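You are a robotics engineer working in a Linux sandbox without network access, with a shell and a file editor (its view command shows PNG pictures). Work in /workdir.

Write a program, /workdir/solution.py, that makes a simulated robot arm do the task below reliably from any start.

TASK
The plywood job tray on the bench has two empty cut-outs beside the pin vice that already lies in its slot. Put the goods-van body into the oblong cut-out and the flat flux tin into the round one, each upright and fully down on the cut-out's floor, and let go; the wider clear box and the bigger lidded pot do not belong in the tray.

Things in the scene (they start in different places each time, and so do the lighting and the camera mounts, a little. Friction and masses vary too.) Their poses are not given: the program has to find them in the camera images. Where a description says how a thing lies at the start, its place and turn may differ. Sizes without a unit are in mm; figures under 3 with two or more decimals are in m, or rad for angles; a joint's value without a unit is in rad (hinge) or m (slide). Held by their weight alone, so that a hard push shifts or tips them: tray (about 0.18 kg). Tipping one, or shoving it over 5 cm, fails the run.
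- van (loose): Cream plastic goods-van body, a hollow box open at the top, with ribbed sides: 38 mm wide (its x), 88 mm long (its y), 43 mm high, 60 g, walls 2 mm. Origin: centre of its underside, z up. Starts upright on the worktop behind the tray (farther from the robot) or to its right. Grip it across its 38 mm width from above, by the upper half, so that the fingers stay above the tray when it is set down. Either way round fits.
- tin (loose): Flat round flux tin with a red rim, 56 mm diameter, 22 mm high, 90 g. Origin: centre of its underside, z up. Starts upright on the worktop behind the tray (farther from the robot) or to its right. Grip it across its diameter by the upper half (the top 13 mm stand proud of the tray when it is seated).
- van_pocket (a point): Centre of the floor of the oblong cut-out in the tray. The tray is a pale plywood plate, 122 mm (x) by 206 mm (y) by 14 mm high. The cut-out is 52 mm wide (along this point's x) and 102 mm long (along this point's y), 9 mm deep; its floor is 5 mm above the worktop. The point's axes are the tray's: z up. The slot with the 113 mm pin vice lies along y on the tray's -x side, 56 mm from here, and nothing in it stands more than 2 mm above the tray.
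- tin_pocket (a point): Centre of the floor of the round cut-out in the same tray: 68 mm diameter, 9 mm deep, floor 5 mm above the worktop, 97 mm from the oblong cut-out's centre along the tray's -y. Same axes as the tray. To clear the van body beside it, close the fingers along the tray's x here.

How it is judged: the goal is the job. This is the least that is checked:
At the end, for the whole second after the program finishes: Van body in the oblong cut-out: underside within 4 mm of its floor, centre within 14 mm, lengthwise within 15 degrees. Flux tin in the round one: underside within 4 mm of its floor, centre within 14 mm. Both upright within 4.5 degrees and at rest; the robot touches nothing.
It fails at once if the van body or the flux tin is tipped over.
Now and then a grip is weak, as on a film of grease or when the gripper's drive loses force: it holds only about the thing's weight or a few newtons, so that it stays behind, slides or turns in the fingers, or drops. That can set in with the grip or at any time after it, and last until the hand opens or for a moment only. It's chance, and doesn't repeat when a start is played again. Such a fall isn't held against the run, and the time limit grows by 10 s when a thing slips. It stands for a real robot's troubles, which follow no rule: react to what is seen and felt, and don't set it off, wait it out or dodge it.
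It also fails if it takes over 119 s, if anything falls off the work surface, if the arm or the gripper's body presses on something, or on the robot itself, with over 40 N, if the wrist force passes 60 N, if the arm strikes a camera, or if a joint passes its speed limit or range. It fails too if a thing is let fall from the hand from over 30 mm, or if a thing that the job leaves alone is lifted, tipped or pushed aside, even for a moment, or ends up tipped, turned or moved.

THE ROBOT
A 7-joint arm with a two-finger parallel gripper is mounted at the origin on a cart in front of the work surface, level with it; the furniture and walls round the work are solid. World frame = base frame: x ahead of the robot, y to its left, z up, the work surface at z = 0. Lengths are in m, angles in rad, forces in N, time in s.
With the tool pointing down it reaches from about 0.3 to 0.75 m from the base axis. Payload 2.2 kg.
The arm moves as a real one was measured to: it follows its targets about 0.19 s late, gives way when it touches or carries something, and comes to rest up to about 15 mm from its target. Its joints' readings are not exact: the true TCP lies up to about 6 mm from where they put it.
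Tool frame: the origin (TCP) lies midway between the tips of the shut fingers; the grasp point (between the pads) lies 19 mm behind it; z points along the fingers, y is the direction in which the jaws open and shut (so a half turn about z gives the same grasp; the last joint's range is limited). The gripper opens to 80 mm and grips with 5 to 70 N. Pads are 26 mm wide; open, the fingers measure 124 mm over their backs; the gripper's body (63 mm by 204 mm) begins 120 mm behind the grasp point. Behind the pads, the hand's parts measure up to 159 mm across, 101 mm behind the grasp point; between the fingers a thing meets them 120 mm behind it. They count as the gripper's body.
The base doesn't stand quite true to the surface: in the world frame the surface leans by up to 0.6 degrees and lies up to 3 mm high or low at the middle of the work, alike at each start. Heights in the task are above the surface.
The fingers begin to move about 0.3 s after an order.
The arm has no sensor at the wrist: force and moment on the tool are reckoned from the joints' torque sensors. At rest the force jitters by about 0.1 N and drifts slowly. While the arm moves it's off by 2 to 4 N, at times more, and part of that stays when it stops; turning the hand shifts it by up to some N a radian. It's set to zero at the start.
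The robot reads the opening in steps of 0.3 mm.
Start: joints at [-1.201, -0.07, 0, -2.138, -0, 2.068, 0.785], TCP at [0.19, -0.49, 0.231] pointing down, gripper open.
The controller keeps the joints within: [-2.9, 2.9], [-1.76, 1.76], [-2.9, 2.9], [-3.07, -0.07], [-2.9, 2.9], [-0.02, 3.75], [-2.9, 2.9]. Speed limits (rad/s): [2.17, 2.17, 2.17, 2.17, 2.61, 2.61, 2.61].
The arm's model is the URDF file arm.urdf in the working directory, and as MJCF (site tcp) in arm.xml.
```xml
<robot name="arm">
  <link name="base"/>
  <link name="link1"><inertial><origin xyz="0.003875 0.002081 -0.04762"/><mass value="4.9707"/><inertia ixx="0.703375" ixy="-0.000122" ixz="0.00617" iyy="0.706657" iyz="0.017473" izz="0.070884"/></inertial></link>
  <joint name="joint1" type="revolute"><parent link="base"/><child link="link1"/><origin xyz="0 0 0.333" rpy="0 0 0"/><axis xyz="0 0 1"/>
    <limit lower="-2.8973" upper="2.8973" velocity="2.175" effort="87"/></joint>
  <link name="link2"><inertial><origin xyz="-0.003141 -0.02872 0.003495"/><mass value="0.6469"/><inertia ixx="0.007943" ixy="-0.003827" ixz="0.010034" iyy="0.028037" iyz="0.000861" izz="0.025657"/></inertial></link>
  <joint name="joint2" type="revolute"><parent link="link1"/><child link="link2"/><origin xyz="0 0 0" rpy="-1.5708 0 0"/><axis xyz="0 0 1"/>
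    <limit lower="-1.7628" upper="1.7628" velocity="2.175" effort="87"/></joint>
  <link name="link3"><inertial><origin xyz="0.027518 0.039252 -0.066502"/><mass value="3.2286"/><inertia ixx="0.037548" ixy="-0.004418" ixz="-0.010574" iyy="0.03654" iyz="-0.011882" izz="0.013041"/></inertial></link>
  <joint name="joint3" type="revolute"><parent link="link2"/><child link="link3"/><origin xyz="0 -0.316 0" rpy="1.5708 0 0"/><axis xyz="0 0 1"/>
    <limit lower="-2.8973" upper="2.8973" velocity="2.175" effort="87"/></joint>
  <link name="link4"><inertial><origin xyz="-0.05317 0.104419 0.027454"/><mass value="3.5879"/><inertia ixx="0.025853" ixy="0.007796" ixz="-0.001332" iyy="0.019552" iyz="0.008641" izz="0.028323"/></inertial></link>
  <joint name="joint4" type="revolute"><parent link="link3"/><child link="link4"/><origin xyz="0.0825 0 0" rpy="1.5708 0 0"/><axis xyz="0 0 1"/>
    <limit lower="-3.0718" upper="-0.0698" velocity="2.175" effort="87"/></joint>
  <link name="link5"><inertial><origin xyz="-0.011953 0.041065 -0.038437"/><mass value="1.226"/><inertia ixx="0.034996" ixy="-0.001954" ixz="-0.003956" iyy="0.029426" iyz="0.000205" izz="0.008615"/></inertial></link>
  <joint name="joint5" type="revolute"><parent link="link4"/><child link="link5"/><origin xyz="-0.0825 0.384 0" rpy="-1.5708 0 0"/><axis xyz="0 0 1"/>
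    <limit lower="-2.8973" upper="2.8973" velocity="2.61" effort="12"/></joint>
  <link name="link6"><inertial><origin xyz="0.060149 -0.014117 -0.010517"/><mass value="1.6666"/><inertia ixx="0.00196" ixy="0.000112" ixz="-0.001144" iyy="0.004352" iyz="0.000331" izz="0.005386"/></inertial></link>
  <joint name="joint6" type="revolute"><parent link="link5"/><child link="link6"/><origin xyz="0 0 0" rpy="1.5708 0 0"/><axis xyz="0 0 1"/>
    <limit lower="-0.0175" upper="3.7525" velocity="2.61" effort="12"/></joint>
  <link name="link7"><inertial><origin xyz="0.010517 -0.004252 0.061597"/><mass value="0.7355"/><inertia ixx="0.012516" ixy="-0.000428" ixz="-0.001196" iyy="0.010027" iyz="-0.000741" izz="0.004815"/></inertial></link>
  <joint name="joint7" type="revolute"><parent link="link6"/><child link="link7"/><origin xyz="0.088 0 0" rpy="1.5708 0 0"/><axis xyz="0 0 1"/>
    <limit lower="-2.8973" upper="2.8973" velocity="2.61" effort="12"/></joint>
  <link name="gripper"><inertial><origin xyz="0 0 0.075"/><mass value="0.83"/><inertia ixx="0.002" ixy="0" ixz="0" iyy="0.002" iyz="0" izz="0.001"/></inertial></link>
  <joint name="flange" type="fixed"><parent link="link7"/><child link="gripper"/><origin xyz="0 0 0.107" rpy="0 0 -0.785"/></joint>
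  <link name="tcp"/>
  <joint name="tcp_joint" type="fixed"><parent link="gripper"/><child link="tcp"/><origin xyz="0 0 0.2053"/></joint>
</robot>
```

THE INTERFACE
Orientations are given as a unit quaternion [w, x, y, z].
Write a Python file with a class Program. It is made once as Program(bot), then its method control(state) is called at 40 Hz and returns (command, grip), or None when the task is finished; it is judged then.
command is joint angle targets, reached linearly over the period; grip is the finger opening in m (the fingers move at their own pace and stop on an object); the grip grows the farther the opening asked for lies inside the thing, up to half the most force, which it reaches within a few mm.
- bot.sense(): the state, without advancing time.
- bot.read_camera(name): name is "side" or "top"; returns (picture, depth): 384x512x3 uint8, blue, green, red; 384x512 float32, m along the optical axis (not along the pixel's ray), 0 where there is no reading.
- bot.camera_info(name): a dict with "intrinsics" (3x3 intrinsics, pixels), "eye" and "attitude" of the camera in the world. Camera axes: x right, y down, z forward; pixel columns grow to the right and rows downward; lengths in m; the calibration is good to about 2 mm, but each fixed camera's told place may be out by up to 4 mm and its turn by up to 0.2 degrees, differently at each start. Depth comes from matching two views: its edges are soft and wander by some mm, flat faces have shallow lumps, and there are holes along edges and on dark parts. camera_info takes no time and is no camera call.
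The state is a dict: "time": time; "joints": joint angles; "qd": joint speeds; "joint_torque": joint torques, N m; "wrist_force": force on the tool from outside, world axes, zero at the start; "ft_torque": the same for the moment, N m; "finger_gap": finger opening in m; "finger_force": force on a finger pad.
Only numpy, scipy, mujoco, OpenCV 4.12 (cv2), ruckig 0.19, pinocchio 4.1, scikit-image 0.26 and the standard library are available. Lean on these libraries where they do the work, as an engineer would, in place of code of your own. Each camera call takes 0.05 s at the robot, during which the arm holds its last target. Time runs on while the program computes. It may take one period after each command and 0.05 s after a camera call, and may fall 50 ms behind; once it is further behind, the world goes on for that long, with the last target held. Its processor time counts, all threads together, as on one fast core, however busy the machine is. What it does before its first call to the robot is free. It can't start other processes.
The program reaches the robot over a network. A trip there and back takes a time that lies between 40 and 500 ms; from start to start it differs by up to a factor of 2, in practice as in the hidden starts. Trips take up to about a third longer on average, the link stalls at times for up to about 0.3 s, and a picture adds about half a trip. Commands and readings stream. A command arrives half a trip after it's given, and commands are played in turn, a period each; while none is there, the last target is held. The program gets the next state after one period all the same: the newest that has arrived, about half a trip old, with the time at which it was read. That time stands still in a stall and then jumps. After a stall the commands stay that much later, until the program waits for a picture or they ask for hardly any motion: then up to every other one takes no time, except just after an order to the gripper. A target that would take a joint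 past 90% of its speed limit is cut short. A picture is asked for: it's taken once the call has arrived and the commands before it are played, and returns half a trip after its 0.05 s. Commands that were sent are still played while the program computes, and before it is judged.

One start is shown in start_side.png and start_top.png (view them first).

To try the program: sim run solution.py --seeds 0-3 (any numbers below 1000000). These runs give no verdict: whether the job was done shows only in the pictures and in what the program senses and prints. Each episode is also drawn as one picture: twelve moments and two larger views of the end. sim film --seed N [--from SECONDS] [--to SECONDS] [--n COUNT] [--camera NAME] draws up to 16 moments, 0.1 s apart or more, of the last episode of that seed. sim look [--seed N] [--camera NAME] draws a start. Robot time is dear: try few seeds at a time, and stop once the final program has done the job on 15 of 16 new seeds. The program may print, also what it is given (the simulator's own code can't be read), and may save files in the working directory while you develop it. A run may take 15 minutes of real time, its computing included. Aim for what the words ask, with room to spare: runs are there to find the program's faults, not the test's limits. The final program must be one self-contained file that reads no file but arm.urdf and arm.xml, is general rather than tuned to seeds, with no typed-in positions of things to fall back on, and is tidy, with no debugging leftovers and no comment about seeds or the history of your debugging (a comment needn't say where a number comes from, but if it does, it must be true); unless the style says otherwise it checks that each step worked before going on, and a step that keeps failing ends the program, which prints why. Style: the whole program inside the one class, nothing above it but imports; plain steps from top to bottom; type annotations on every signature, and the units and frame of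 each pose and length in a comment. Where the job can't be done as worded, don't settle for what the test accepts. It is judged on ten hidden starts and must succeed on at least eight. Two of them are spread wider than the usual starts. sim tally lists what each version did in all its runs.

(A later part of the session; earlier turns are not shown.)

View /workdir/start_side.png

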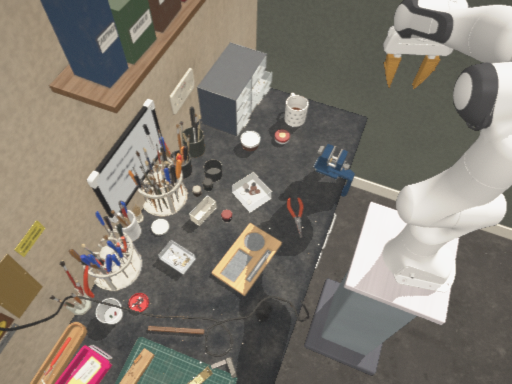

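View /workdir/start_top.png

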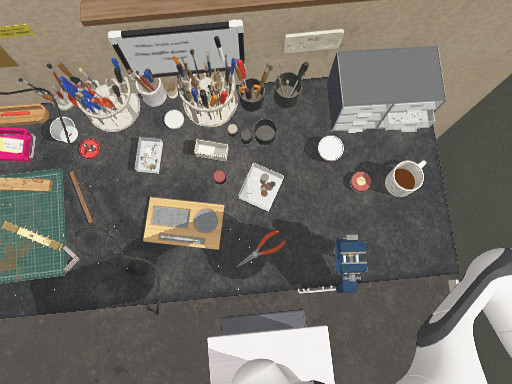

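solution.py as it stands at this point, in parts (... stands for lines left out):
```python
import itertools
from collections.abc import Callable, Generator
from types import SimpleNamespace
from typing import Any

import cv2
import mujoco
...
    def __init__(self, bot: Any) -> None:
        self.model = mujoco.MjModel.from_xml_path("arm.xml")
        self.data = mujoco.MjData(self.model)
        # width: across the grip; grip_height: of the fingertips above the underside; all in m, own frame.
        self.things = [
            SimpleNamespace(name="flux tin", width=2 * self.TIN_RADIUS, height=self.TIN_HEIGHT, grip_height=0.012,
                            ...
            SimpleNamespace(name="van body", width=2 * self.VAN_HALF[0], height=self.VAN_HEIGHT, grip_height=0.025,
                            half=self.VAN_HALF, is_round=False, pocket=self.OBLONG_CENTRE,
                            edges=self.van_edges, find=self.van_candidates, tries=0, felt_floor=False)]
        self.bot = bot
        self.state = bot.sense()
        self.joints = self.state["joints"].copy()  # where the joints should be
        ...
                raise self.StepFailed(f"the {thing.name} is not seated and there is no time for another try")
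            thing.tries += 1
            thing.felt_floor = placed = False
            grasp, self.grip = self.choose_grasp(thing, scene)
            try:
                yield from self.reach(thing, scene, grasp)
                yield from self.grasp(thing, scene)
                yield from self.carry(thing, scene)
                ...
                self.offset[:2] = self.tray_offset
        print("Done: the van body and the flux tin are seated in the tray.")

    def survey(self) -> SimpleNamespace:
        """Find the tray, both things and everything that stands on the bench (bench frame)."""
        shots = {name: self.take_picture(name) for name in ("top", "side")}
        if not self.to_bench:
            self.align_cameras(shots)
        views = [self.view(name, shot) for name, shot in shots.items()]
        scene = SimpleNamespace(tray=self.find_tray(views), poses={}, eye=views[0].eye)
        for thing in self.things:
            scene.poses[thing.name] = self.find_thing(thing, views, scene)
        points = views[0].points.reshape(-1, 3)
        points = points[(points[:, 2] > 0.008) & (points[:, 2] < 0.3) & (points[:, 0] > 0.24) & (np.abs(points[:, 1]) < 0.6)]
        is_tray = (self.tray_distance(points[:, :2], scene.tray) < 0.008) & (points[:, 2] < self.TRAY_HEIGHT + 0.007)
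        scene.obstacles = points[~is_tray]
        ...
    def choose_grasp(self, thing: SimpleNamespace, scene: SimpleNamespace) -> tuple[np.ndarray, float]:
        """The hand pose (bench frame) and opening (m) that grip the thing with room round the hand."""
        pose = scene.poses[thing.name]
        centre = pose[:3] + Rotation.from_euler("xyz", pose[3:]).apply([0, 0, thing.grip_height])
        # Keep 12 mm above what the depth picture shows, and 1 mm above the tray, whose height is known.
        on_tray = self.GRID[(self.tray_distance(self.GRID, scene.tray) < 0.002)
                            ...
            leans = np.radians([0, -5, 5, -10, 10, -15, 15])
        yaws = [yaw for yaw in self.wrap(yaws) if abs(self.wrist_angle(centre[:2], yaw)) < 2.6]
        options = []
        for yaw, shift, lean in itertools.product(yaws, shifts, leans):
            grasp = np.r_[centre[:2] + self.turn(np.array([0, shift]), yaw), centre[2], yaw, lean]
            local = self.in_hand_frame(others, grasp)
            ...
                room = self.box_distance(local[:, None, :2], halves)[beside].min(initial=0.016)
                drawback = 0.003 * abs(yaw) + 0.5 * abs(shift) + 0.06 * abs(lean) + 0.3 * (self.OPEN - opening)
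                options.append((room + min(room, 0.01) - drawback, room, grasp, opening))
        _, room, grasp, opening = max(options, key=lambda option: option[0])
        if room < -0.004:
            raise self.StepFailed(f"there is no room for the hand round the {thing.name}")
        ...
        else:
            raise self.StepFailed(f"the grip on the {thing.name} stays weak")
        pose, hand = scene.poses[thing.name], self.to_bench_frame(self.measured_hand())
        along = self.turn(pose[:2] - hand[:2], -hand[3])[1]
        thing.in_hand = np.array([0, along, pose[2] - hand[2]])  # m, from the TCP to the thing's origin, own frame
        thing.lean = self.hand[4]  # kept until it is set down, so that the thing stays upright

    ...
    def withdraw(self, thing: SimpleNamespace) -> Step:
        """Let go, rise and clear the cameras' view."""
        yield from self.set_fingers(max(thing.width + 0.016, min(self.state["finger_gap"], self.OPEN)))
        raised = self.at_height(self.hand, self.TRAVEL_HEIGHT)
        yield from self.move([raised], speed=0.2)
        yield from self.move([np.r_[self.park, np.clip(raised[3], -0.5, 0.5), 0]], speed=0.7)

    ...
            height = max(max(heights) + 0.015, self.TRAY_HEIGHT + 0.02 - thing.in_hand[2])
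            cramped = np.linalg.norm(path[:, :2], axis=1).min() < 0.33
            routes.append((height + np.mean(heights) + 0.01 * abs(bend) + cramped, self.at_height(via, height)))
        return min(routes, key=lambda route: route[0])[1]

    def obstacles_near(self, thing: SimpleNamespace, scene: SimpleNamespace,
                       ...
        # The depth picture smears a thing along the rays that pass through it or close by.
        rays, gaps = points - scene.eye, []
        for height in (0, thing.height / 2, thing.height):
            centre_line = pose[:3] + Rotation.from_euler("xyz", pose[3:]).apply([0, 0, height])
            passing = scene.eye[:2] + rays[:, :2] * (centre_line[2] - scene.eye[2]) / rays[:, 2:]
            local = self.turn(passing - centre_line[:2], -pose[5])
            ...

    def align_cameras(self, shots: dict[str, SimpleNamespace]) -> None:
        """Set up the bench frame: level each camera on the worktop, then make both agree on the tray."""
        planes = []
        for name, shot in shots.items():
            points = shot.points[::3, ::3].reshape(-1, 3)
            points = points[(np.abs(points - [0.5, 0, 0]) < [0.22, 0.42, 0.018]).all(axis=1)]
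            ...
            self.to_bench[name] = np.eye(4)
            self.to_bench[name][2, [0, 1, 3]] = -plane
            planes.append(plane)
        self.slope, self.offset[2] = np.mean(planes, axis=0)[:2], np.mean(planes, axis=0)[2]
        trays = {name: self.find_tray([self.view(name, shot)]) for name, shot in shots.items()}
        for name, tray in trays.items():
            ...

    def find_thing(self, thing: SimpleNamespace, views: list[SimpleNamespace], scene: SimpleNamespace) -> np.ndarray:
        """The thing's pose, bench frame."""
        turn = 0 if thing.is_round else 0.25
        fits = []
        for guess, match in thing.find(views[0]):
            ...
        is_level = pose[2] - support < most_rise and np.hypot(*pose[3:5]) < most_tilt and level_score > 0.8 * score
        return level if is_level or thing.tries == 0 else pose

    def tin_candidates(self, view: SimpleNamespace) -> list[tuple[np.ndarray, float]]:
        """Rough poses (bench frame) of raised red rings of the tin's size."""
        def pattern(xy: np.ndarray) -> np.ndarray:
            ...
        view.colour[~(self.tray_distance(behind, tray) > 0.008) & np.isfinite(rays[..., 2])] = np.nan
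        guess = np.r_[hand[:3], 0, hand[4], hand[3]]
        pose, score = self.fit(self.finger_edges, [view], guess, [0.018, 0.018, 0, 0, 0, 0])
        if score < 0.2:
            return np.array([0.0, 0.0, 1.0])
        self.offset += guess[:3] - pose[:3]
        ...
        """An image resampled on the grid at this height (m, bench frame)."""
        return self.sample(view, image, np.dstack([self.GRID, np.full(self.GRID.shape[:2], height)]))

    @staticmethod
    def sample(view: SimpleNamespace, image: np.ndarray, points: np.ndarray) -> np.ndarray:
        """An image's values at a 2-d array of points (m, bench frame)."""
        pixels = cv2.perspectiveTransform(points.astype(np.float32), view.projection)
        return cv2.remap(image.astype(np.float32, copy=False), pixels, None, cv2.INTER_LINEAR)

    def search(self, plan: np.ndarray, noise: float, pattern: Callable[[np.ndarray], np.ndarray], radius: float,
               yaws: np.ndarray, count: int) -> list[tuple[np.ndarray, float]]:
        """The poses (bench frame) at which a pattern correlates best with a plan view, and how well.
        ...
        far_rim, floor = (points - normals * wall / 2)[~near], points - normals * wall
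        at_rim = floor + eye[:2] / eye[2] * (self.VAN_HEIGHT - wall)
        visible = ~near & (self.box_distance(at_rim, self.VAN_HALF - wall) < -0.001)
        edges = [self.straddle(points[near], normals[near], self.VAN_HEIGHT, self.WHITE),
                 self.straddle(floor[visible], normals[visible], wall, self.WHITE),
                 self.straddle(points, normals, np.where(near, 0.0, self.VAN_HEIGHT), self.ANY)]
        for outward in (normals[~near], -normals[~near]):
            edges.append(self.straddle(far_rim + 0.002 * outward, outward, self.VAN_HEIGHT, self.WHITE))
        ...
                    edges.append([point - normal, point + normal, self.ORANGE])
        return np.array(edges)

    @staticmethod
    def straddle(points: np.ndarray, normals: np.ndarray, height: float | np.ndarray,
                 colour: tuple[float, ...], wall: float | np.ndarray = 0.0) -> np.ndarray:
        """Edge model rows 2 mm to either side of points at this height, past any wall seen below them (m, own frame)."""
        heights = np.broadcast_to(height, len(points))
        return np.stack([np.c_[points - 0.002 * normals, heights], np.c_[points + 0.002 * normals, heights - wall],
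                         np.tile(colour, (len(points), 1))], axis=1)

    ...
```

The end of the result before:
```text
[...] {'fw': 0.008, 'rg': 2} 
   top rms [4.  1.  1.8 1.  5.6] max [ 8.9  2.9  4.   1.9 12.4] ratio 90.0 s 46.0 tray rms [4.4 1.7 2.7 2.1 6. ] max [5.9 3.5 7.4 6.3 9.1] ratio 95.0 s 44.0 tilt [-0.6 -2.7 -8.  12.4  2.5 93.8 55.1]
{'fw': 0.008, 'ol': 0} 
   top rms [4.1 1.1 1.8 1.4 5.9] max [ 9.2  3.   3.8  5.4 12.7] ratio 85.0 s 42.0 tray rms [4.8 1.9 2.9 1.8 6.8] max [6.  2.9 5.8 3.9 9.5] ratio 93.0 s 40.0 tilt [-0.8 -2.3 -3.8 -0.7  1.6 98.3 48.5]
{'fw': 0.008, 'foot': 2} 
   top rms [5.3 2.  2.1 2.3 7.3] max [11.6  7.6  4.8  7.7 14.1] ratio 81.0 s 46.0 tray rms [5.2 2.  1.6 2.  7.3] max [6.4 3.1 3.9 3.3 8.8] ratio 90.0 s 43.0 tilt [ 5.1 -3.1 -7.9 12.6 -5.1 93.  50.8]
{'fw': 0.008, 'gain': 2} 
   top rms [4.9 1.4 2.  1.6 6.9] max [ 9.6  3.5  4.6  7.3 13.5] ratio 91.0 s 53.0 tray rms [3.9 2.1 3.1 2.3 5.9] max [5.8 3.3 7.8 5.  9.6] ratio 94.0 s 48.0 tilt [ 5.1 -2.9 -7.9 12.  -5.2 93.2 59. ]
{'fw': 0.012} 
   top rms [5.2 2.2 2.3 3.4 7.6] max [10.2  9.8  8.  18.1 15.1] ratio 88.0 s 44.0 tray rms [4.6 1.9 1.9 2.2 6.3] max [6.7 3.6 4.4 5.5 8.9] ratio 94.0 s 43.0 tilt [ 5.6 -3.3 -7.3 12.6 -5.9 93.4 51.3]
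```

```bash
cd /workdir; python - <<'E'
s=open('solution.py').read()
def rep(a,b):
    global s
    assert a in s,a
    s=s.replace(a,b)
def between(a,b,new):
    global s
    i=s.index(a); j=s.index(b,i); s=s[:i]+new+s[j:]
between("        # width: across the grip;","        self.bot = bot",'''        # width: across the grip; grip_height: of the fingertips above the underside; half: half sizes (m, own frame).
        # doubt: how far the cameras may misjudge its height (m), roll and pitch (rad).
        self.things = [
            SimpleNamespace(name="flux tin", is_round=True, width=2 * self.TIN_RADIUS, height=self.TIN_HEIGHT,
                            grip_height=0.012, half=np.full(2, self.TIN_RADIUS), pocket=self.ROUND_CENTRE,
                            edges=self.tin_edges, candidates=self.tin_candidates, least_match=0.12,
                            doubt=np.array([0.003, 0.08, 0.11]), tries=0, felt_floor=False),
            SimpleNamespace(name="van body", is_round=False, width=2 * self.VAN_HALF[0], height=self.VAN_HEIGHT,
                            grip_height=0.025, half=self.VAN_HALF, pocket=self.OBLONG_CENTRE,
                            edges=self.van_edges, candidates=self.van_candidates, least_match=0.2,
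                            doubt=np.array([0.0045, 0.07, 0.17]), tries=0, felt_floor=False)]
''')
between("        turn = 0 if thing.is_round","    def tin_candidates",'''        turn = 0 if thing.is_round else 0.25  # rad
        fits = []
        for guess, match in thing.candidates(views[0]):
            guess[2] = 0.009  # m, midway between the heights at which it may lie
            pose, score = self.fit(thing.edges, views, guess, [0.012, 0.012, 0.012, 0, 0, turn])
            fits.append((match * score, match, pose))
        _, match, pose = max(fits, key=itemgetter(0))
        pose[2] = 0.009
        pose, score = self.fit(thing.edges, views, pose, [0.014, 0.014, 0.014, 0.4, 0.4, turn / 3])
        if match * score < thing.least_match:
            raise self.StepFailed(f"the {thing.name} is not to be seen upright on the bench")

        # If it may well lie level on the worktop, in a cut-out or on the tray, that known height gives a better fit.
        if self.tray_distance(pose[:2], scene.tray) > 0:
            support, doubt = 0.0, thing.doubt * [2, 1, 1]
        else:
            in_pocket = np.linalg.norm(pose[:2] - self.pocket_pose(thing, scene)[:2]) < 0.012 and pose[2] < 0.012
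            support = self.FLOOR_HEIGHT if in_pocket else self.TRAY_HEIGHT
            doubt = thing.doubt * (1.3 if thing.felt_floor else 1)
        level = np.r_[pose[:2], support, 0, 0, pose[5]]
        level, level_score = self.fit(thing.edges, views, level, [0.009, 0.009, 0, 0, 0, turn / 3])
        is_level = (np.abs(pose - level)[2:5] < doubt).all() and level_score > 0.8 * score
        return level if is_level or thing.tries == 0 else pose

''')
rep("import itertools\nfrom collections.abc import Callable, Generator\n","from collections.abc import Callable, Generator\nfrom itertools import product\nfrom operator import itemgetter\n")
rep("itertools.product","product"); rep("key=lambda option: option[0]","key=itemgetter(0)"); rep("key=lambda route: route[0]","key=itemgetter(0)")
between("        planes = []\n","        self.slope, self.offset[2]",'''        def above_plane(plane: np.ndarray, points: np.ndarray) -> np.ndarray:
            """Heights (m) of points above the plane z = a x + b y + c, in the camera's told world frame."""
            return points[:, 2] - points[:, :2] @ plane[:2] - plane[2]

        planes = []
        for name, shot in shots.items():
            points = shot.points[::3, ::3].reshape(-1, 3)
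            low = points[(np.abs(points - [0.5, 0, 0]) < [0.22, 0.42, 0.018]).all(axis=1)]  # m, within reach
            planes.append(least_squares(above_plane, np.zeros(3), loss="cauchy", f_scale=0.002, args=(low,)).x)
            self.to_bench[name] = np.eye(4)
            self.to_bench[name][2, [0, 1, 3]] = -planes[-1]
''')
rep("""        edges = [self.straddle(points[near], normals[near], self.VAN_HEIGHT, self.WHITE),
                 self.straddle(floor[visible], normals[visible], wall, self.WHITE),
""","""        floor_edges = self.straddle(floor[visible], normals[visible], wall, self.WHITE)
        floor_edges[:, 0, :2] -= 0.0035 * normals[visible]  # m further in, past a wall's shadow
        edges = [floor_edges, self.straddle(points[near], normals[near], self.VAN_HEIGHT, self.WHITE),
""")
rep("""            grasp, self.grip = self.choose_grasp(thing, scene)
            try:
""","""            try:
                grasp, self.grip = self.choose_grasp(thing, scene)
""")
rep("        raised = self.at_height(self.hand, self.TRAVEL_HEIGHT)\n","        raised = self.at_height(self.hand, max(self.hand[2], self.TRAVEL_HEIGHT))\n")
rep("""    def survey(self) -> SimpleNamespace:
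""",'''    def survey(self) -> SimpleNamespace:
        """The scene, from up to three pairs of pictures."""
        for _ in range(2):
            try:
                return self.read_scene()
            except self.StepFailed as failure:
                print(f"{self.state['time']:.1f} s: {failure}; looking again.")
        return self.read_scene()

    def read_scene(self) -> SimpleNamespace:
''')
rep("""        along = self.turn(pose[:2] - hand[:2], -hand[3])[1]
        thing.in_hand = np.array([0, along, pose[2] - hand[2]])""","""        # The jaws have centred the part that they hold; along them the thing is where it was seen.
        across = self.turn(pose[:2] - self.point_above(pose, thing.grip_height)[:2], -hand[3])[0]
        along = self.turn(pose[:2] - hand[:2], -hand[3])[1]
        thing.in_hand = np.array([across, along, pose[2] - hand[2]])""")
rep("centre = pose[:3] + Rotation.from_euler(\"xyz\", pose[3:]).apply([0, 0, thing.grip_height])","centre = self.point_above(pose, thing.grip_height)")
rep("centre_line = pose[:3] + Rotation.from_euler(\"xyz\", pose[3:]).apply([0, 0, height])","centre_line = self.point_above(pose, height)")
rep("    @staticmethod\n    def hand_attitude",'''    @staticmethod
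    def point_above(pose: np.ndarray, height: float) -> np.ndarray:
        """The point (m, bench frame) at this height (m) on the own z axis of a thing at this pose (bench frame)."""
        return pose[:3] + Rotation.from_euler("xyz", pose[3:]).apply([0, 0, height])

    @staticmethod
    def hand_attitude''')
rep("if score < 0.2:","if score < 0.17:")
open('solution.py','w').write(s)
E
cat solution.py; awk 'length>120' solution.py
```

```text
from collections.abc import Callable, Generator
from itertools import product
from operator import itemgetter
from types import SimpleNamespace
from typing import Any

import cv2
import mujoco
import numpy as np
from scipy.interpolate import BPoly
from scipy.optimize import differential_evolution, least_squares
from scipy.spatial.transform import Rotation


class Program:
    """Puts the flux tin and the van body into their cut-outs in the job tray.

    Lengths are in m, angles in rad, forces in N and times in s. Frames:
      world  the robot's base frame, as its joint readings give it;
      bench  x and y as the cameras see them, z the height above the worktop;
      own    a thing's frame: origin at the centre of its underside, z up;
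      hand   origin at the TCP, x the way the jaws shut, z from the fingertips to the wrist.
    A thing's pose is [x, y, z, roll, pitch, yaw]. The hand's pose is [x, y, z, yaw, lean]: it points
    down, but for a lean about its y axis that keeps its body off tall things.
    Each step is a generator that yields once per control period.
    """

    Step = Generator[None, None, Any]

    class StepFailed(Exception):
        """A step did not have the effect it should have had."""

    PERIOD = 0.025  # s
    TRIES = 5  # per thing
    TRY_TIME = 27.0  # s, about what one try and its check take

    # Half sizes along x and y in m, in the thing's own frame.
    TRAY_HALF = np.array([0.061, 0.103])
    VAN_HALF = np.array([0.019, 0.044])
    OBLONG_HALF = np.array([0.026, 0.051])
    SLOT_HALF = np.array([0.0095, 0.0625])
    # Centres of the cut-outs in m, in the tray's own frame.
    OBLONG_CENTRE = np.array([0.013, 0.039])
    ROUND_CENTRE = np.array([0.013, -0.058])
    SLOT_CENTRE = np.array([-0.043, 0.0])
    # Radii, and heights above the underside, in m.
    ROUND_RADIUS, TIN_RADIUS, LABEL_RADIUS = 0.034, 0.028, 0.013
    TRAY_HEIGHT, FLOOR_HEIGHT, VAN_HEIGHT, TIN_HEIGHT = 0.014, 0.005, 0.043, 0.022

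    # Weights on blue, green and red that bring out each material; ANY takes any change of colour.
    WOOD, RED, ORANGE, WHITE, ANY = (-1, 0.5, 0.5), (0.6, -1.2, 0.6), (-1.5, 1.5, 0), (1, 0, 0), (0, 0, 0)

    # The searched part of the worktop: x and y in m, bench frame.
    CELL = 0.004
    GRID = np.stack(np.meshgrid(np.arange(0.24, 0.80, CELL), np.arange(-0.56, 0.56, CELL), indexing="ij"), -1)

    # Boxes round the open hand, from the fingertips up to the wrist: half size along x,
    # half size along y and height of the underside, in m, hand frame.
    HAND_BOXES = np.array([[0.049, 0.013, 0.0], [0.055, 0.013, 0.012], [0.062, 0.013, 0.026],
                           [0.070, 0.013, 0.042], [0.080, 0.02, 0.06], [0.102, 0.032, 0.139]])
    OPEN = 0.08  # m
    TRAVEL_HEIGHT = 0.14  # m, bench frame: above the bench's clutter, with the wrist below the shelf

    # A model of the arm's give that fits where it comes to rest: springs at the joints (N m/rad)
    # and at the flange (N/m, N m/rad), dry friction in the joints (N m), and a sag force (N).
    JOINT_STIFFNESS = np.diag([40.0, 30, 50, 25, 35, 25, 10])
    FLANGE_STIFFNESS = np.diag([400.0, 400, 400, 15, 15, 15])
    FRICTION = np.array([0.65, 0.8, 0.25, 0.65, 0.2, 0.72, 0.28])
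    SAG = 2.0

    def __init__(self, bot: Any) -> None:
        self.model = mujoco.MjModel.from_xml_path("arm.xml")
        self.data = mujoco.MjData(self.model)
        # width: across the grip; grip_height: of the fingertips above the underside; half: half sizes (m, own frame).
        # doubt: how far the cameras may misjudge its height (m), roll and pitch (rad).
        self.things = [
            SimpleNamespace(name="flux tin", is_round=True, width=2 * self.TIN_RADIUS, height=self.TIN_HEIGHT,
                            grip_height=0.012, half=np.full(2, self.TIN_RADIUS), pocket=self.ROUND_CENTRE,
                            edges=self.tin_edges, candidates=self.tin_candidates, least_match=0.12,
                            doubt=np.array([0.003, 0.08, 0.11]), tries=0, felt_floor=False),
            SimpleNamespace(name="van body", is_round=False, width=2 * self.VAN_HALF[0], height=self.VAN_HEIGHT,
                            grip_height=0.025, half=self.VAN_HALF, pocket=self.OBLONG_CENTRE,
                            edges=self.van_edges, candidates=self.van_candidates, least_match=0.2,
                            doubt=np.array([0.0045, 0.07, 0.17]), tries=0, felt_floor=False)]
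        self.bot = bot
        self.state = bot.sense()
        self.joints = self.state["joints"].copy()  # where the joints should be
        self.hand = self.measured_hand()  # where the hand should be, world frame
        self.park = self.hand[:3].copy()  # m, world frame: the start, out of both cameras' way
        self.grip = self.OPEN
        self.heading = np.zeros(7)  # which way each joint last moved, -1 to 1
        self.trim = np.zeros(7)  # N m, what the model of the arm misses
        self.miss = np.zeros(7)  # rad, the resting error that the next move takes out
        self.picture_times: list[float] = []  # s, how long the camera calls took
        self.to_bench: dict[str, np.ndarray] = {}  # per camera, 4x4 from its told world frame to the bench frame
        self.slope = np.zeros(2)  # the worktop's rise along x and y, world frame
        self.offset = np.zeros(3)  # m, world minus bench coordinates, apart from the slope
        self.tray_offset: np.ndarray | None = None  # m, its x and y at the tray, once learnt
        self.height_known = False
        self.time_limit = 119.0  # s
        self.steps = self.job()

    def control(self, state: dict[str, Any]) -> tuple[np.ndarray, float] | None:
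        self.state = state
        try:
            next(self.steps)
        except StopIteration:
            return None
        except self.StepFailed as failure:
            print(f"Stopped: {failure}.")
            return None
        return self.command(), self.grip

    # ---------------------------------------------------------------- the job

    def job(self) -> Step:
        """Look, put the next thing in its place, and look again until both are seen seated."""
        scene = self.survey()
        while waiting := [thing for thing in self.things if not self.is_seated(thing, scene)]:
            thing = waiting[0]
            if thing.tries == self.TRIES:
                raise self.StepFailed(f"the {thing.name} is not seated after {self.TRIES} tries")
            if self.state["time"] + self.TRY_TIME > self.time_limit:
                raise self.StepFailed(f"the {thing.name} is not seated and there is no time for another try")
            thing.tries += 1
            thing.felt_floor = placed = False
            try:
                grasp, self.grip = self.choose_grasp(thing, scene)
                yield from self.reach(thing, scene, grasp)
                yield from self.grasp(thing, scene)
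                yield from self.carry(thing, scene)
                yield from self.set_down(thing, scene)
                placed = True
            except self.StepFailed as failure:
                print(f"{self.state['time']:.1f} s: {failure}; looking again.")
            yield from self.withdraw(thing)
            aimed_at = self.pocket_pose(thing, scene)
            scene = self.survey()
            if placed:
                # Where the thing has landed tells how far the arm is out at the tray.
                self.tray_offset = self.offset[:2] - np.clip((scene.poses[thing.name] - aimed_at)[:2], -0.005, 0.005)
                self.offset[:2] = self.tray_offset
        print("Done: the van body and the flux tin are seated in the tray.")

    def survey(self) -> SimpleNamespace:
        """The scene, from up to three pairs of pictures."""
        for _ in range(2):
            try:
                return self.read_scene()
            except self.StepFailed as failure:
                print(f"{self.state['time']:.1f} s: {failure}; looking again.")
        return self.read_scene()

    def read_scene(self) -> SimpleNamespace:
        """Find the tray, both things and everything that stands on the bench (bench frame)."""
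        shots = {name: self.take_picture(name) for name in ("top", "side")}
        if not self.to_bench:
            self.align_cameras(shots)
        views = [self.view(name, shot) for name, shot in shots.items()]
        scene = SimpleNamespace(tray=self.find_tray(views), poses={}, eye=views[0].eye)
        for thing in self.things:
            scene.poses[thing.name] = self.find_thing(thing, views, scene)
        points = views[0].points.reshape(-1, 3)
        points = points[(points[:, 2] > 0.008) & (points[:, 2] < 0.3) & (points[:, 0] > 0.24) & (np.abs(points[:, 1]) < 0.6)]
        is_tray = (self.tray_distance(points[:, :2], scene.tray) < 0.008) & (points[:, 2] < self.TRAY_HEIGHT + 0.007)
        scene.obstacles = points[~is_tray]
        return scene

    def is_seated(self, thing: SimpleNamespace, scene: SimpleNamespace) -> bool:
        """Whether the thing is seen upright with its whole underside inside its cut-out."""
        pose, pocket = scene.poses[thing.name], self.pocket_pose(thing, scene)
        if thing.is_round:
            overhang = np.linalg.norm(pose[:2] - pocket[:2]) + self.TIN_RADIUS - self.ROUND_RADIUS
        else:
            corners = pose[:2] + self.turn(thing.half * [[1, 1], [1, -1], [-1, 1], [-1, -1]], pose[5])
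            overhang = self.box_distance(self.turn(corners - pocket[:2], -pocket[5]), self.OBLONG_HALF).max()
        level = pose[2] == self.FLOOR_HEIGHT and not pose[3:5].any()
        return bool(level and overhang < 0)

    def choose_grasp(self, thing: SimpleNamespace, scene: SimpleNamespace) -> tuple[np.ndarray, float]:
        """The hand pose (bench frame) and opening (m) that grip the thing with room round the hand."""
        pose = scene.poses[thing.name]
        centre = self.point_above(pose, thing.grip_height)
        # Keep 12 mm above what the depth picture shows, and 1 mm above the tray, whose height is known.
        on_tray = self.GRID[(self.tray_distance(self.GRID, scene.tray) < 0.002)
                            & (np.linalg.norm(self.GRID - centre[:2], axis=-1) < 0.09)]
        others = np.vstack([self.obstacles_near(thing, scene, centre[:2], 0.16) + [0, 0, 0.012],
                            np.c_[on_tray, np.full(len(on_tray), self.TRAY_HEIGHT + 0.001)]])
        if thing.is_round:
            yaws, shifts, leans = scene.tray[5] + np.radians(np.arange(-180, 180, 10)), [0.0], [0.0]
        else:
            yaws, shifts = pose[5] + np.array([0, np.pi]), [0.0, -0.01, 0.01, -0.02, 0.02]  # m along the van
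            leans = np.radians([0, -5, 5, -10, 10, -15, 15])
        yaws = [yaw for yaw in self.wrap(yaws) if abs(self.wrist_angle(centre[:2], yaw)) < 2.6]
        options = []
        for yaw, shift, lean in product(yaws, shifts, leans):
            grasp = np.r_[centre[:2] + self.turn(np.array([0, shift]), yaw), centre[2], yaw, lean]
            local = self.in_hand_frame(others, grasp)
            local = local[(local[:, 2] > 0) & (np.abs(local[:, 1]) < 0.055)]
            beside = local[:, 2:] > self.HAND_BOXES[:, 2]
            for opening in np.arange(self.OPEN, thing.width + 0.015 + 0.04 * abs(lean), -0.008):
                halves = self.HAND_BOXES[:, :2].copy()
                halves[:-1, 0] -= (self.OPEN - opening) / 2
                room = self.box_distance(local[:, None, :2], halves)[beside].min(initial=0.016)
                drawback = 0.003 * abs(yaw) + 0.5 * abs(shift) + 0.06 * abs(lean) + 0.3 * (self.OPEN - opening)
                options.append((room + min(room, 0.01) - drawback, room, grasp, opening))
        _, room, grasp, opening = max(options, key=itemgetter(0))
        if room < -0.004:
            raise self.StepFailed(f"there is no room for the hand round the {thing.name}")
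        return grasp, opening

    def reach(self, thing: SimpleNamespace, scene: SimpleNamespace, grasp: np.ndarray) -> Step:
        """Bring the open fingers to the grasp (bench frame), correcting the arm by sight and touch."""
        top = grasp[2] - thing.grip_height + thing.height
        yield from self.move([self.to_world(self.at_height(grasp, self.TRAVEL_HEIGHT))], speed=0.6)
        yield from self.move([self.to_world(self.at_height(grasp, top + 0.028))], speed=0.18)
        yield from self.rest(learn=False)
        sight_line = self.sight_fingers(scene.tray)
        yield from self.arrive(self.to_world(self.at_height(grasp, top + 0.01)), tolerance=0.0035)
        if not self.height_known:
            yield from self.move([self.to_world(self.at_height(grasp, 0.012))], speed=0.08)
            felt = yield from self.press_down(self.to_world(self.at_height(grasp, -0.014))[2])
            error = self.to_bench_frame(self.measured_hand())[2]
            if not felt or abs(error) > 0.011:
                raise self.StepFailed(f"the fingers did not find the worktop beside the {thing.name}")
            self.offset += sight_line * error / sight_line[2]
            self.height_known = True
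        yield from self.arrive(self.to_world(grasp), tolerance=0.002, speed=0.06)

    def grasp(self, thing: SimpleNamespace, scene: SimpleNamespace) -> Step:
        """Shut the fingers on the thing and note where it sits in them."""
        for _ in range(3):
            yield from self.set_fingers(thing.width - 0.02)
            if not -0.011 < self.state["finger_gap"] - thing.width < 0.006:
                raise self.StepFailed(f"the fingers did not shut on the {thing.name}")
            if self.state["finger_force"] > 15:
                break
            print(f"{self.state['time']:.1f} s: the grip on the {thing.name} is weak; gripping again.")
            yield from self.set_fingers(thing.width + 0.012)
        else:
            raise self.StepFailed(f"the grip on the {thing.name} stays weak")
        pose, hand = scene.poses[thing.name], self.to_bench_frame(self.measured_hand())
        # The jaws have centred the part that they hold; along them the thing is where it was seen.
        across = self.turn(pose[:2] - self.point_above(pose, thing.grip_height)[:2], -hand[3])[0]
        along = self.turn(pose[:2] - hand[:2], -hand[3])[1]
        thing.in_hand = np.array([across, along, pose[2] - hand[2]])  # m, from the TCP to the thing's origin, own frame
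        thing.lean = self.hand[4]  # kept until it is set down, so that the thing stays upright

    def carry(self, thing: SimpleNamespace, scene: SimpleNamespace) -> Step:
        """Lift the thing and take it to above its cut-out, low and over clear ground."""
        if self.tray_offset is not None:
            self.offset[:2] = self.tray_offset
        start = self.to_bench_frame(self.hand)
        end = self.hand_over(thing, self.pocket_pose(thing, scene))
        via = self.choose_route(thing, scene, start, end)
        yield from self.move([self.to_world(self.at_height(start, via[2]))], speed=0.1, held=thing)
        yield from self.move([self.to_world(via), self.to_world(self.at_height(end, via[2]))], speed=0.25, held=thing)
< truncated lines 258-540 >
... those that the eye sees.
        points, normals = self.oblong(self.TRAY_HALF, 0.008)
        wall = self.TRAY_HEIGHT / 2 * (normals @ eye[:2] > 0)
        edges = [self.straddle(points, normals, self.TRAY_HEIGHT, self.WOOD, wall)]
        for centre, (points, normals) in ((self.OBLONG_CENTRE, self.oblong(self.OBLONG_HALF, 0.008)),
                                          (self.ROUND_CENTRE, self.circle(self.ROUND_RADIUS, 28))):
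            wall = (self.TRAY_HEIGHT - self.FLOOR_HEIGHT) / 2 * (normals @ eye[:2] < 0)
            edges.append(self.straddle(centre + points, -normals, self.TRAY_HEIGHT, self.WOOD, wall))
        return np.vstack(edges)

    def tin_edges(self, eye: np.ndarray) -> np.ndarray:
        """The outline of the red lid, whose side shows towards the eye, and of its label, in the own frame."""
        points, normals = self.circle(self.TIN_RADIUS, 48)
        label, outward = self.circle(self.LABEL_RADIUS, 24)
        return np.vstack([self.straddle(points, normals, self.TIN_HEIGHT, self.RED, 0.006 * (normals @ eye[:2] > 0)),
                          self.straddle(label, -outward, self.TIN_HEIGHT, self.RED)])

    def van_edges(self, eye: np.ndarray) -> np.ndarray:
        """The lit rim, the visible edges of the lit floor and the outline, in the own frame."""
        wall = 0.002  # m
        points, normals = self.oblong(self.VAN_HALF, 0.004)
        near = normals @ eye[:2] > 0
        far_rim, floor = (points - normals * wall / 2)[~near], points - normals * wall
        at_rim = floor + eye[:2] / eye[2] * (self.VAN_HEIGHT - wall)
        visible = ~near & (self.box_distance(at_rim, self.VAN_HALF - wall) < -0.001)
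        floor_edges = self.straddle(floor[visible], normals[visible], wall, self.WHITE)
        floor_edges[:, 0, :2] -= 0.0035 * normals[visible]  # m further in, past a wall's shadow
        edges = [floor_edges, self.straddle(points[near], normals[near], self.VAN_HEIGHT, self.WHITE),
                 self.straddle(points, normals, np.where(near, 0.0, self.VAN_HEIGHT), self.ANY)]
        for outward in (normals[~near], -normals[~near]):
            edges.append(self.straddle(far_rim + 0.002 * outward, outward, self.VAN_HEIGHT, self.WHITE))
        return np.vstack(edges)

    def finger_edges(self, eye: np.ndarray) -> np.ndarray:
        """The outline of the lowest 60 mm of both wedge-shaped orange fingers, in the hand frame."""
        sight = eye / np.linalg.norm(eye)
        plane = np.linalg.svd(sight[None])[2][1:]  # two axes square to the line of sight
        edges = []
        for side in (-1, 1):
            corners = np.array([[side * (self.state["finger_gap"] / 2 + back), y, z]
                                for z, thickness in ((0, 0.0035), (0.06, 0.0295))
                                for back in (0, thickness) for y in (-0.013, 0.013)])
            hull = corners[cv2.convexHull((corners @ plane.T).astype(np.float32), returnPoints=False)[:, 0]]
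            for first, second in zip(hull, np.roll(hull, -1, axis=0)):
                if min(first[2], second[2]) > 0:
                    continue
                normal = np.cross(second - first, sight)
                normal *= 0.002 * np.sign(normal @ (first - corners.mean(axis=0))) / np.linalg.norm(normal)
                count = int(np.linalg.norm(np.cross(second - first, sight)) / 0.002) + 1
                for share in (np.arange(count) + 0.5) / count:
                    point = first + share * (second - first)
                    edges.append([point - normal, point + normal, self.ORANGE])
        return np.array(edges)

    @staticmethod
    def straddle(points: np.ndarray, normals: np.ndarray, height: float | np.ndarray,
                 colour: tuple[float, ...], wall: float | np.ndarray = 0.0) -> np.ndarray:
        """Edge model rows 2 mm to either side of points at this height, past any wall seen below them (m, own frame)."""
        heights = np.broadcast_to(height, len(points))
        return np.stack([np.c_[points - 0.002 * normals, heights], np.c_[points + 0.002 * normals, heights - wall],
                         np.tile(colour, (len(points), 1))], axis=1)

    @staticmethod
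    def oblong(half: np.ndarray, spacing: float) -> tuple[np.ndarray, np.ndarray]:
        """Points round an oblong centred on the origin (m), and their outward normals."""
        points, normals = [], []
        for normal in np.array([[1, 0], [-1, 0], [0, 1], [0, -1]]):
            along = np.abs(normal[::-1])
            reach = half @ along - spacing / 2
            for distance in np.linspace(-reach, reach, round(2 * reach / spacing) + 1):
                points.append(normal * half + distance * along)
                normals.append(normal)
        return np.array(points), np.array(normals)

    @staticmethod
    def circle(radius: float, count: int) -> tuple[np.ndarray, np.ndarray]:
        """Points round a circle centred on the origin (m), and their outward normals."""
        angles = np.arange(count) * 2 * np.pi / count
        normals = np.c_[np.cos(angles), np.sin(angles)]
        return radius * normals, normals

    # ---------------------------------------------------------------- moving

    def move(self, poses: list[np.ndarray], speed: float, held: SimpleNamespace | None = None) -> Step:
        """Move the hand along the Bezier curve with these control poses (world frame); speed is the peak, m/s."""
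        controls = np.array([self.hand, *poses])
        curve = BPoly(controls[:, None], [0, 1])
        length = np.linalg.norm(np.diff(controls[:, :3], axis=0), axis=1).sum()
        path = curve(np.linspace(0, 1, 21))
        angles = np.c_[np.arctan2(path[:, 1], path[:, 0]), self.wrist_angle(path[:, :2], path[:, 3])]
        sweep = 20 * np.abs(np.diff(angles, axis=0)).max(axis=0)  # rad, of the first and the last joint
        duration = max(1.875 * max(length / speed, *(sweep / ([1.0, 1.0] if held else [1.35, 1.6]))), 0.4)
        count = int(duration / self.PERIOD)
        miss, self.miss = self.miss, np.zeros(7)
        for share in np.arange(1, count + 1) / count:
            fading = max(0.0, 1 - share * duration / 0.3)
            self.aim(curve(share ** 3 * (10 - 15 * share + 6 * share ** 2)), fading * miss)
            if held:
                self.check_held(held)
            yield

    def arrive(self, pose: np.ndarray, tolerance: float, speed: float = 0.05,
               held: SimpleNamespace | None = None) -> Step:
        """Move to a pose (world frame) and correct until the hand rests within the tolerance (m)."""
        for _ in range(3):
            yield from self.move([pose], speed, held)
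            yield from self.rest()
            error = np.linalg.norm(self.measured_hand()[:3] - pose[:3])
            if error < tolerance:
                return
        if error > 0.005:
            raise self.StepFailed(f"the hand stays {error * 1000:.0f} mm from its target")

    def press_down(self, lowest: float) -> Step:
        """Sink until something bears on the tool or the target is at lowest (m, world z); returns whether it bears."""
        yield from self.move([self.hand], speed=0.05)
        unloaded = force = self.state["wrist_force"][2]
        while self.hand[2] > lowest and force - unloaded < 5:
            self.aim(self.at_height(self.hand, self.hand[2] - 0.018 * self.PERIOD), np.zeros(7))
            yield
            force += 0.3 * (self.state["wrist_force"][2] - force)
        yield from self.rest(learn=False)
        return self.measured_hand()[2] - self.hand[2] > 0.0025

    def rest(self, learn: bool = True) -> Step:
        """Wait until the arm has played its commands and is still; if it is free, learn from its error."""
        yield from self.wait(self.delay() + 0.2)
        deadline = self.state["time"] + 1.5
        while np.abs(self.state["qd"]).max() > 0.012 and self.state["time"] < deadline:
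            yield
        if learn:
            self.miss = self.state["joints"] - self.joints
            trim = self.trim - self.give(self.joints)[0] @ self.miss
            self.trim = np.clip(trim, -2.5 * self.FRICTION, 2.5 * self.FRICTION)
            self.joints = self.state["joints"].copy()

    def set_fingers(self, opening: float) -> Step:
        """Order an opening (m) and wait until the fingers have stopped."""
        self.grip = opening
        yield from self.wait(self.delay() + 0.35)
        for _ in range(12):
            gap = self.state["finger_gap"]
            yield from self.wait(0.15)
            if abs(self.state["finger_gap"] - gap) < 0.0005:
                return

    def check_held(self, thing: SimpleNamespace) -> None:
        if self.state["finger_gap"] < thing.width - 0.013:
            self.time_limit += 10  # s, granted for a slip
            raise self.StepFailed(f"the {thing.name} slipped out of the fingers")

    def wait(self, duration: float) -> Step:
        """Hold the target for this long (s), by the count of periods and by the robot's clock, which can stall."""
        end = self.state["time"] + duration
        for _ in range(round(duration / self.PERIOD)):
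            yield
        while self.state["time"] < end - self.PERIOD:
            yield

    def delay(self) -> float:
        """A safe figure (s) for the trip to the robot and back; a picture takes about a trip and a half."""
        return 0.9 * float(np.median(self.picture_times))

    def aim(self, hand: np.ndarray, deviation: np.ndarray) -> None:
        """Set the joints' target to a hand pose (world frame) plus a deviation (rad)."""
        joints = self.solve_joints(hand) + deviation
        self.heading = np.clip(self.heading + np.clip((joints - self.joints) / 0.0004, -0.5, 0.5), -1, 1)
        self.hand, self.joints = hand, joints

    def command(self) -> np.ndarray:
        """The joints' target (rad), led by as much as friction and sag hold the arm back."""
        stiffness, jacobian = self.give(self.joints)
        torque = self.FRICTION * self.heading + self.SAG * jacobian[2] + self.trim
        return self.joints + np.linalg.solve(stiffness, torque)

    def give(self, joints: np.ndarray) -> tuple[np.ndarray, np.ndarray]:
        """The arm's stiffness matrix (N m/rad) and the flange's Jacobian (world frame)."""
        self.tool_pose(joints)
        jacobian = np.zeros((6, 7))
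        mujoco.mj_jacBody(self.model, self.data, jacobian[:3], jacobian[3:], self.model.body("gripper").id)
        return self.JOINT_STIFFNESS + jacobian.T @ self.FLANGE_STIFFNESS @ jacobian, jacobian

    def solve_joints(self, hand: np.ndarray) -> np.ndarray:
        """Joint angles (rad) near the present ones for a hand pose (world frame), with joint 3 at zero."""
        wanted = self.hand_attitude(hand) @ [[0, 1, 0], [1, 0, 0], [0, 0, -1]]  # the tool's axes
        joints, used, jacobian = self.joints.copy(), [0, 1, 3, 4, 5, 6], np.zeros((6, 7))
        joints[2] = 0
        for _ in range(3):
            position, attitude = self.tool_pose(joints)
            error = np.r_[hand[:3] - position, cv2.Rodrigues(wanted @ attitude.T)[0].ravel()]
            mujoco.mj_jacSite(self.model, self.data, jacobian[:3], jacobian[3:], self.model.site("tcp").id)
            joints[used] += np.linalg.solve(jacobian[:, used], error)
        return joints

    def tool_pose(self, joints: np.ndarray) -> tuple[np.ndarray, np.ndarray]:
        """The TCP's position (m) and rotation matrix in the world frame."""
        self.data.qpos[:] = joints
        mujoco.mj_kinematics(self.model, self.data)
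        mujoco.mj_comPos(self.model, self.data)
        site = self.data.site("tcp")
        return site.xpos.copy(), site.xmat.reshape(3, 3).copy()

    def measured_hand(self) -> np.ndarray:
        """The hand's pose by the joint readings, world frame."""
        position, attitude = self.tool_pose(self.state["joints"])
        return np.r_[position, np.arctan2(attitude[1, 1], attitude[0, 1]), -np.arcsin(attitude[2, 1])]

    # ---------------------------------------------------------------- geometry

    def to_world(self, hand: np.ndarray) -> np.ndarray:
        """A hand pose, from the bench frame to the world frame."""
        return hand + np.r_[self.offset + [0, 0, self.slope @ hand[:2]], 0, 0]

    def to_bench_frame(self, hand: np.ndarray) -> np.ndarray:
        """A hand pose, from the world frame to the bench frame."""
        return hand - np.r_[self.offset + [0, 0, self.slope @ hand[:2]], 0, 0]

    @staticmethod
    def point_above(pose: np.ndarray, height: float) -> np.ndarray:
        """The point (m, bench frame) at this height (m) on the own z axis of a thing at this pose (bench frame)."""
        return pose[:3] + Rotation.from_euler("xyz", pose[3:]).apply([0, 0, height])

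    @staticmethod
    def hand_attitude(hand: np.ndarray) -> np.ndarray:
        """The rotation matrix of the hand frame, in the frame of its pose."""
        return Rotation.from_euler("yz", [hand[4], hand[3]]).as_matrix()

    def in_hand_frame(self, points: np.ndarray, hand: np.ndarray) -> np.ndarray:
        """Points (m) in the frame of a hand at this pose (both given in the bench frame)."""
        return (points - hand[:3]) @ self.hand_attitude(hand)

    @staticmethod
    def at_height(hand: np.ndarray, height: float) -> np.ndarray:
        """The same hand pose at another height (m, in the pose's frame)."""
        return np.r_[hand[:2], height, hand[3:]]

    @staticmethod
    def wrist_angle(xy: np.ndarray, yaw: float | np.ndarray) -> np.ndarray:
        """The last joint's angle (rad) with the hand at xy (m) and yaw (rad), world frame."""
        return np.arctan2(xy[..., 1], xy[..., 0]) - yaw - np.pi / 4

    @staticmethod
    def wrap(angle: np.ndarray) -> np.ndarray:
        """Angles (rad) brought into -pi to pi."""
        return (angle + np.pi) % (2 * np.pi) - np.pi

    @staticmethod
    def turn(xy: np.ndarray, angle: float) -> np.ndarray:
        """Level vectors turned about z by an angle (rad)."""
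        return xy @ np.array([[np.cos(angle), np.sin(angle)], [-np.sin(angle), np.cos(angle)]])

    @staticmethod
    def box_distance(xy: np.ndarray, half: np.ndarray) -> np.ndarray:
        """Signed distance (m) from points to an oblong of these half sizes, in the oblong's frame."""
        beyond = np.abs(xy) - half
        return np.linalg.norm(np.maximum(beyond, 0), axis=-1) + np.minimum(beyond.max(axis=-1), 0)
        points = points[(points[:, 2] > 0.008) & (points[:, 2] < 0.3) & (points[:, 0] > 0.24) & (np.abs(points[:, 1]) < 0.6)]
                yield from self.move([self.to_world(self.hand_over(thing, pocket + [0, 0, 0.02, 0, 0, 0]))], 0.08, thing)
                inner, outer = (self.sample(view, view.colour, model[:, end] @ turns + poses[:, None, :3]) for end in (0, 1))
        """Edge model rows 2 mm to either side of points at this height, past any wall seen below them (m, own frame)."""
```

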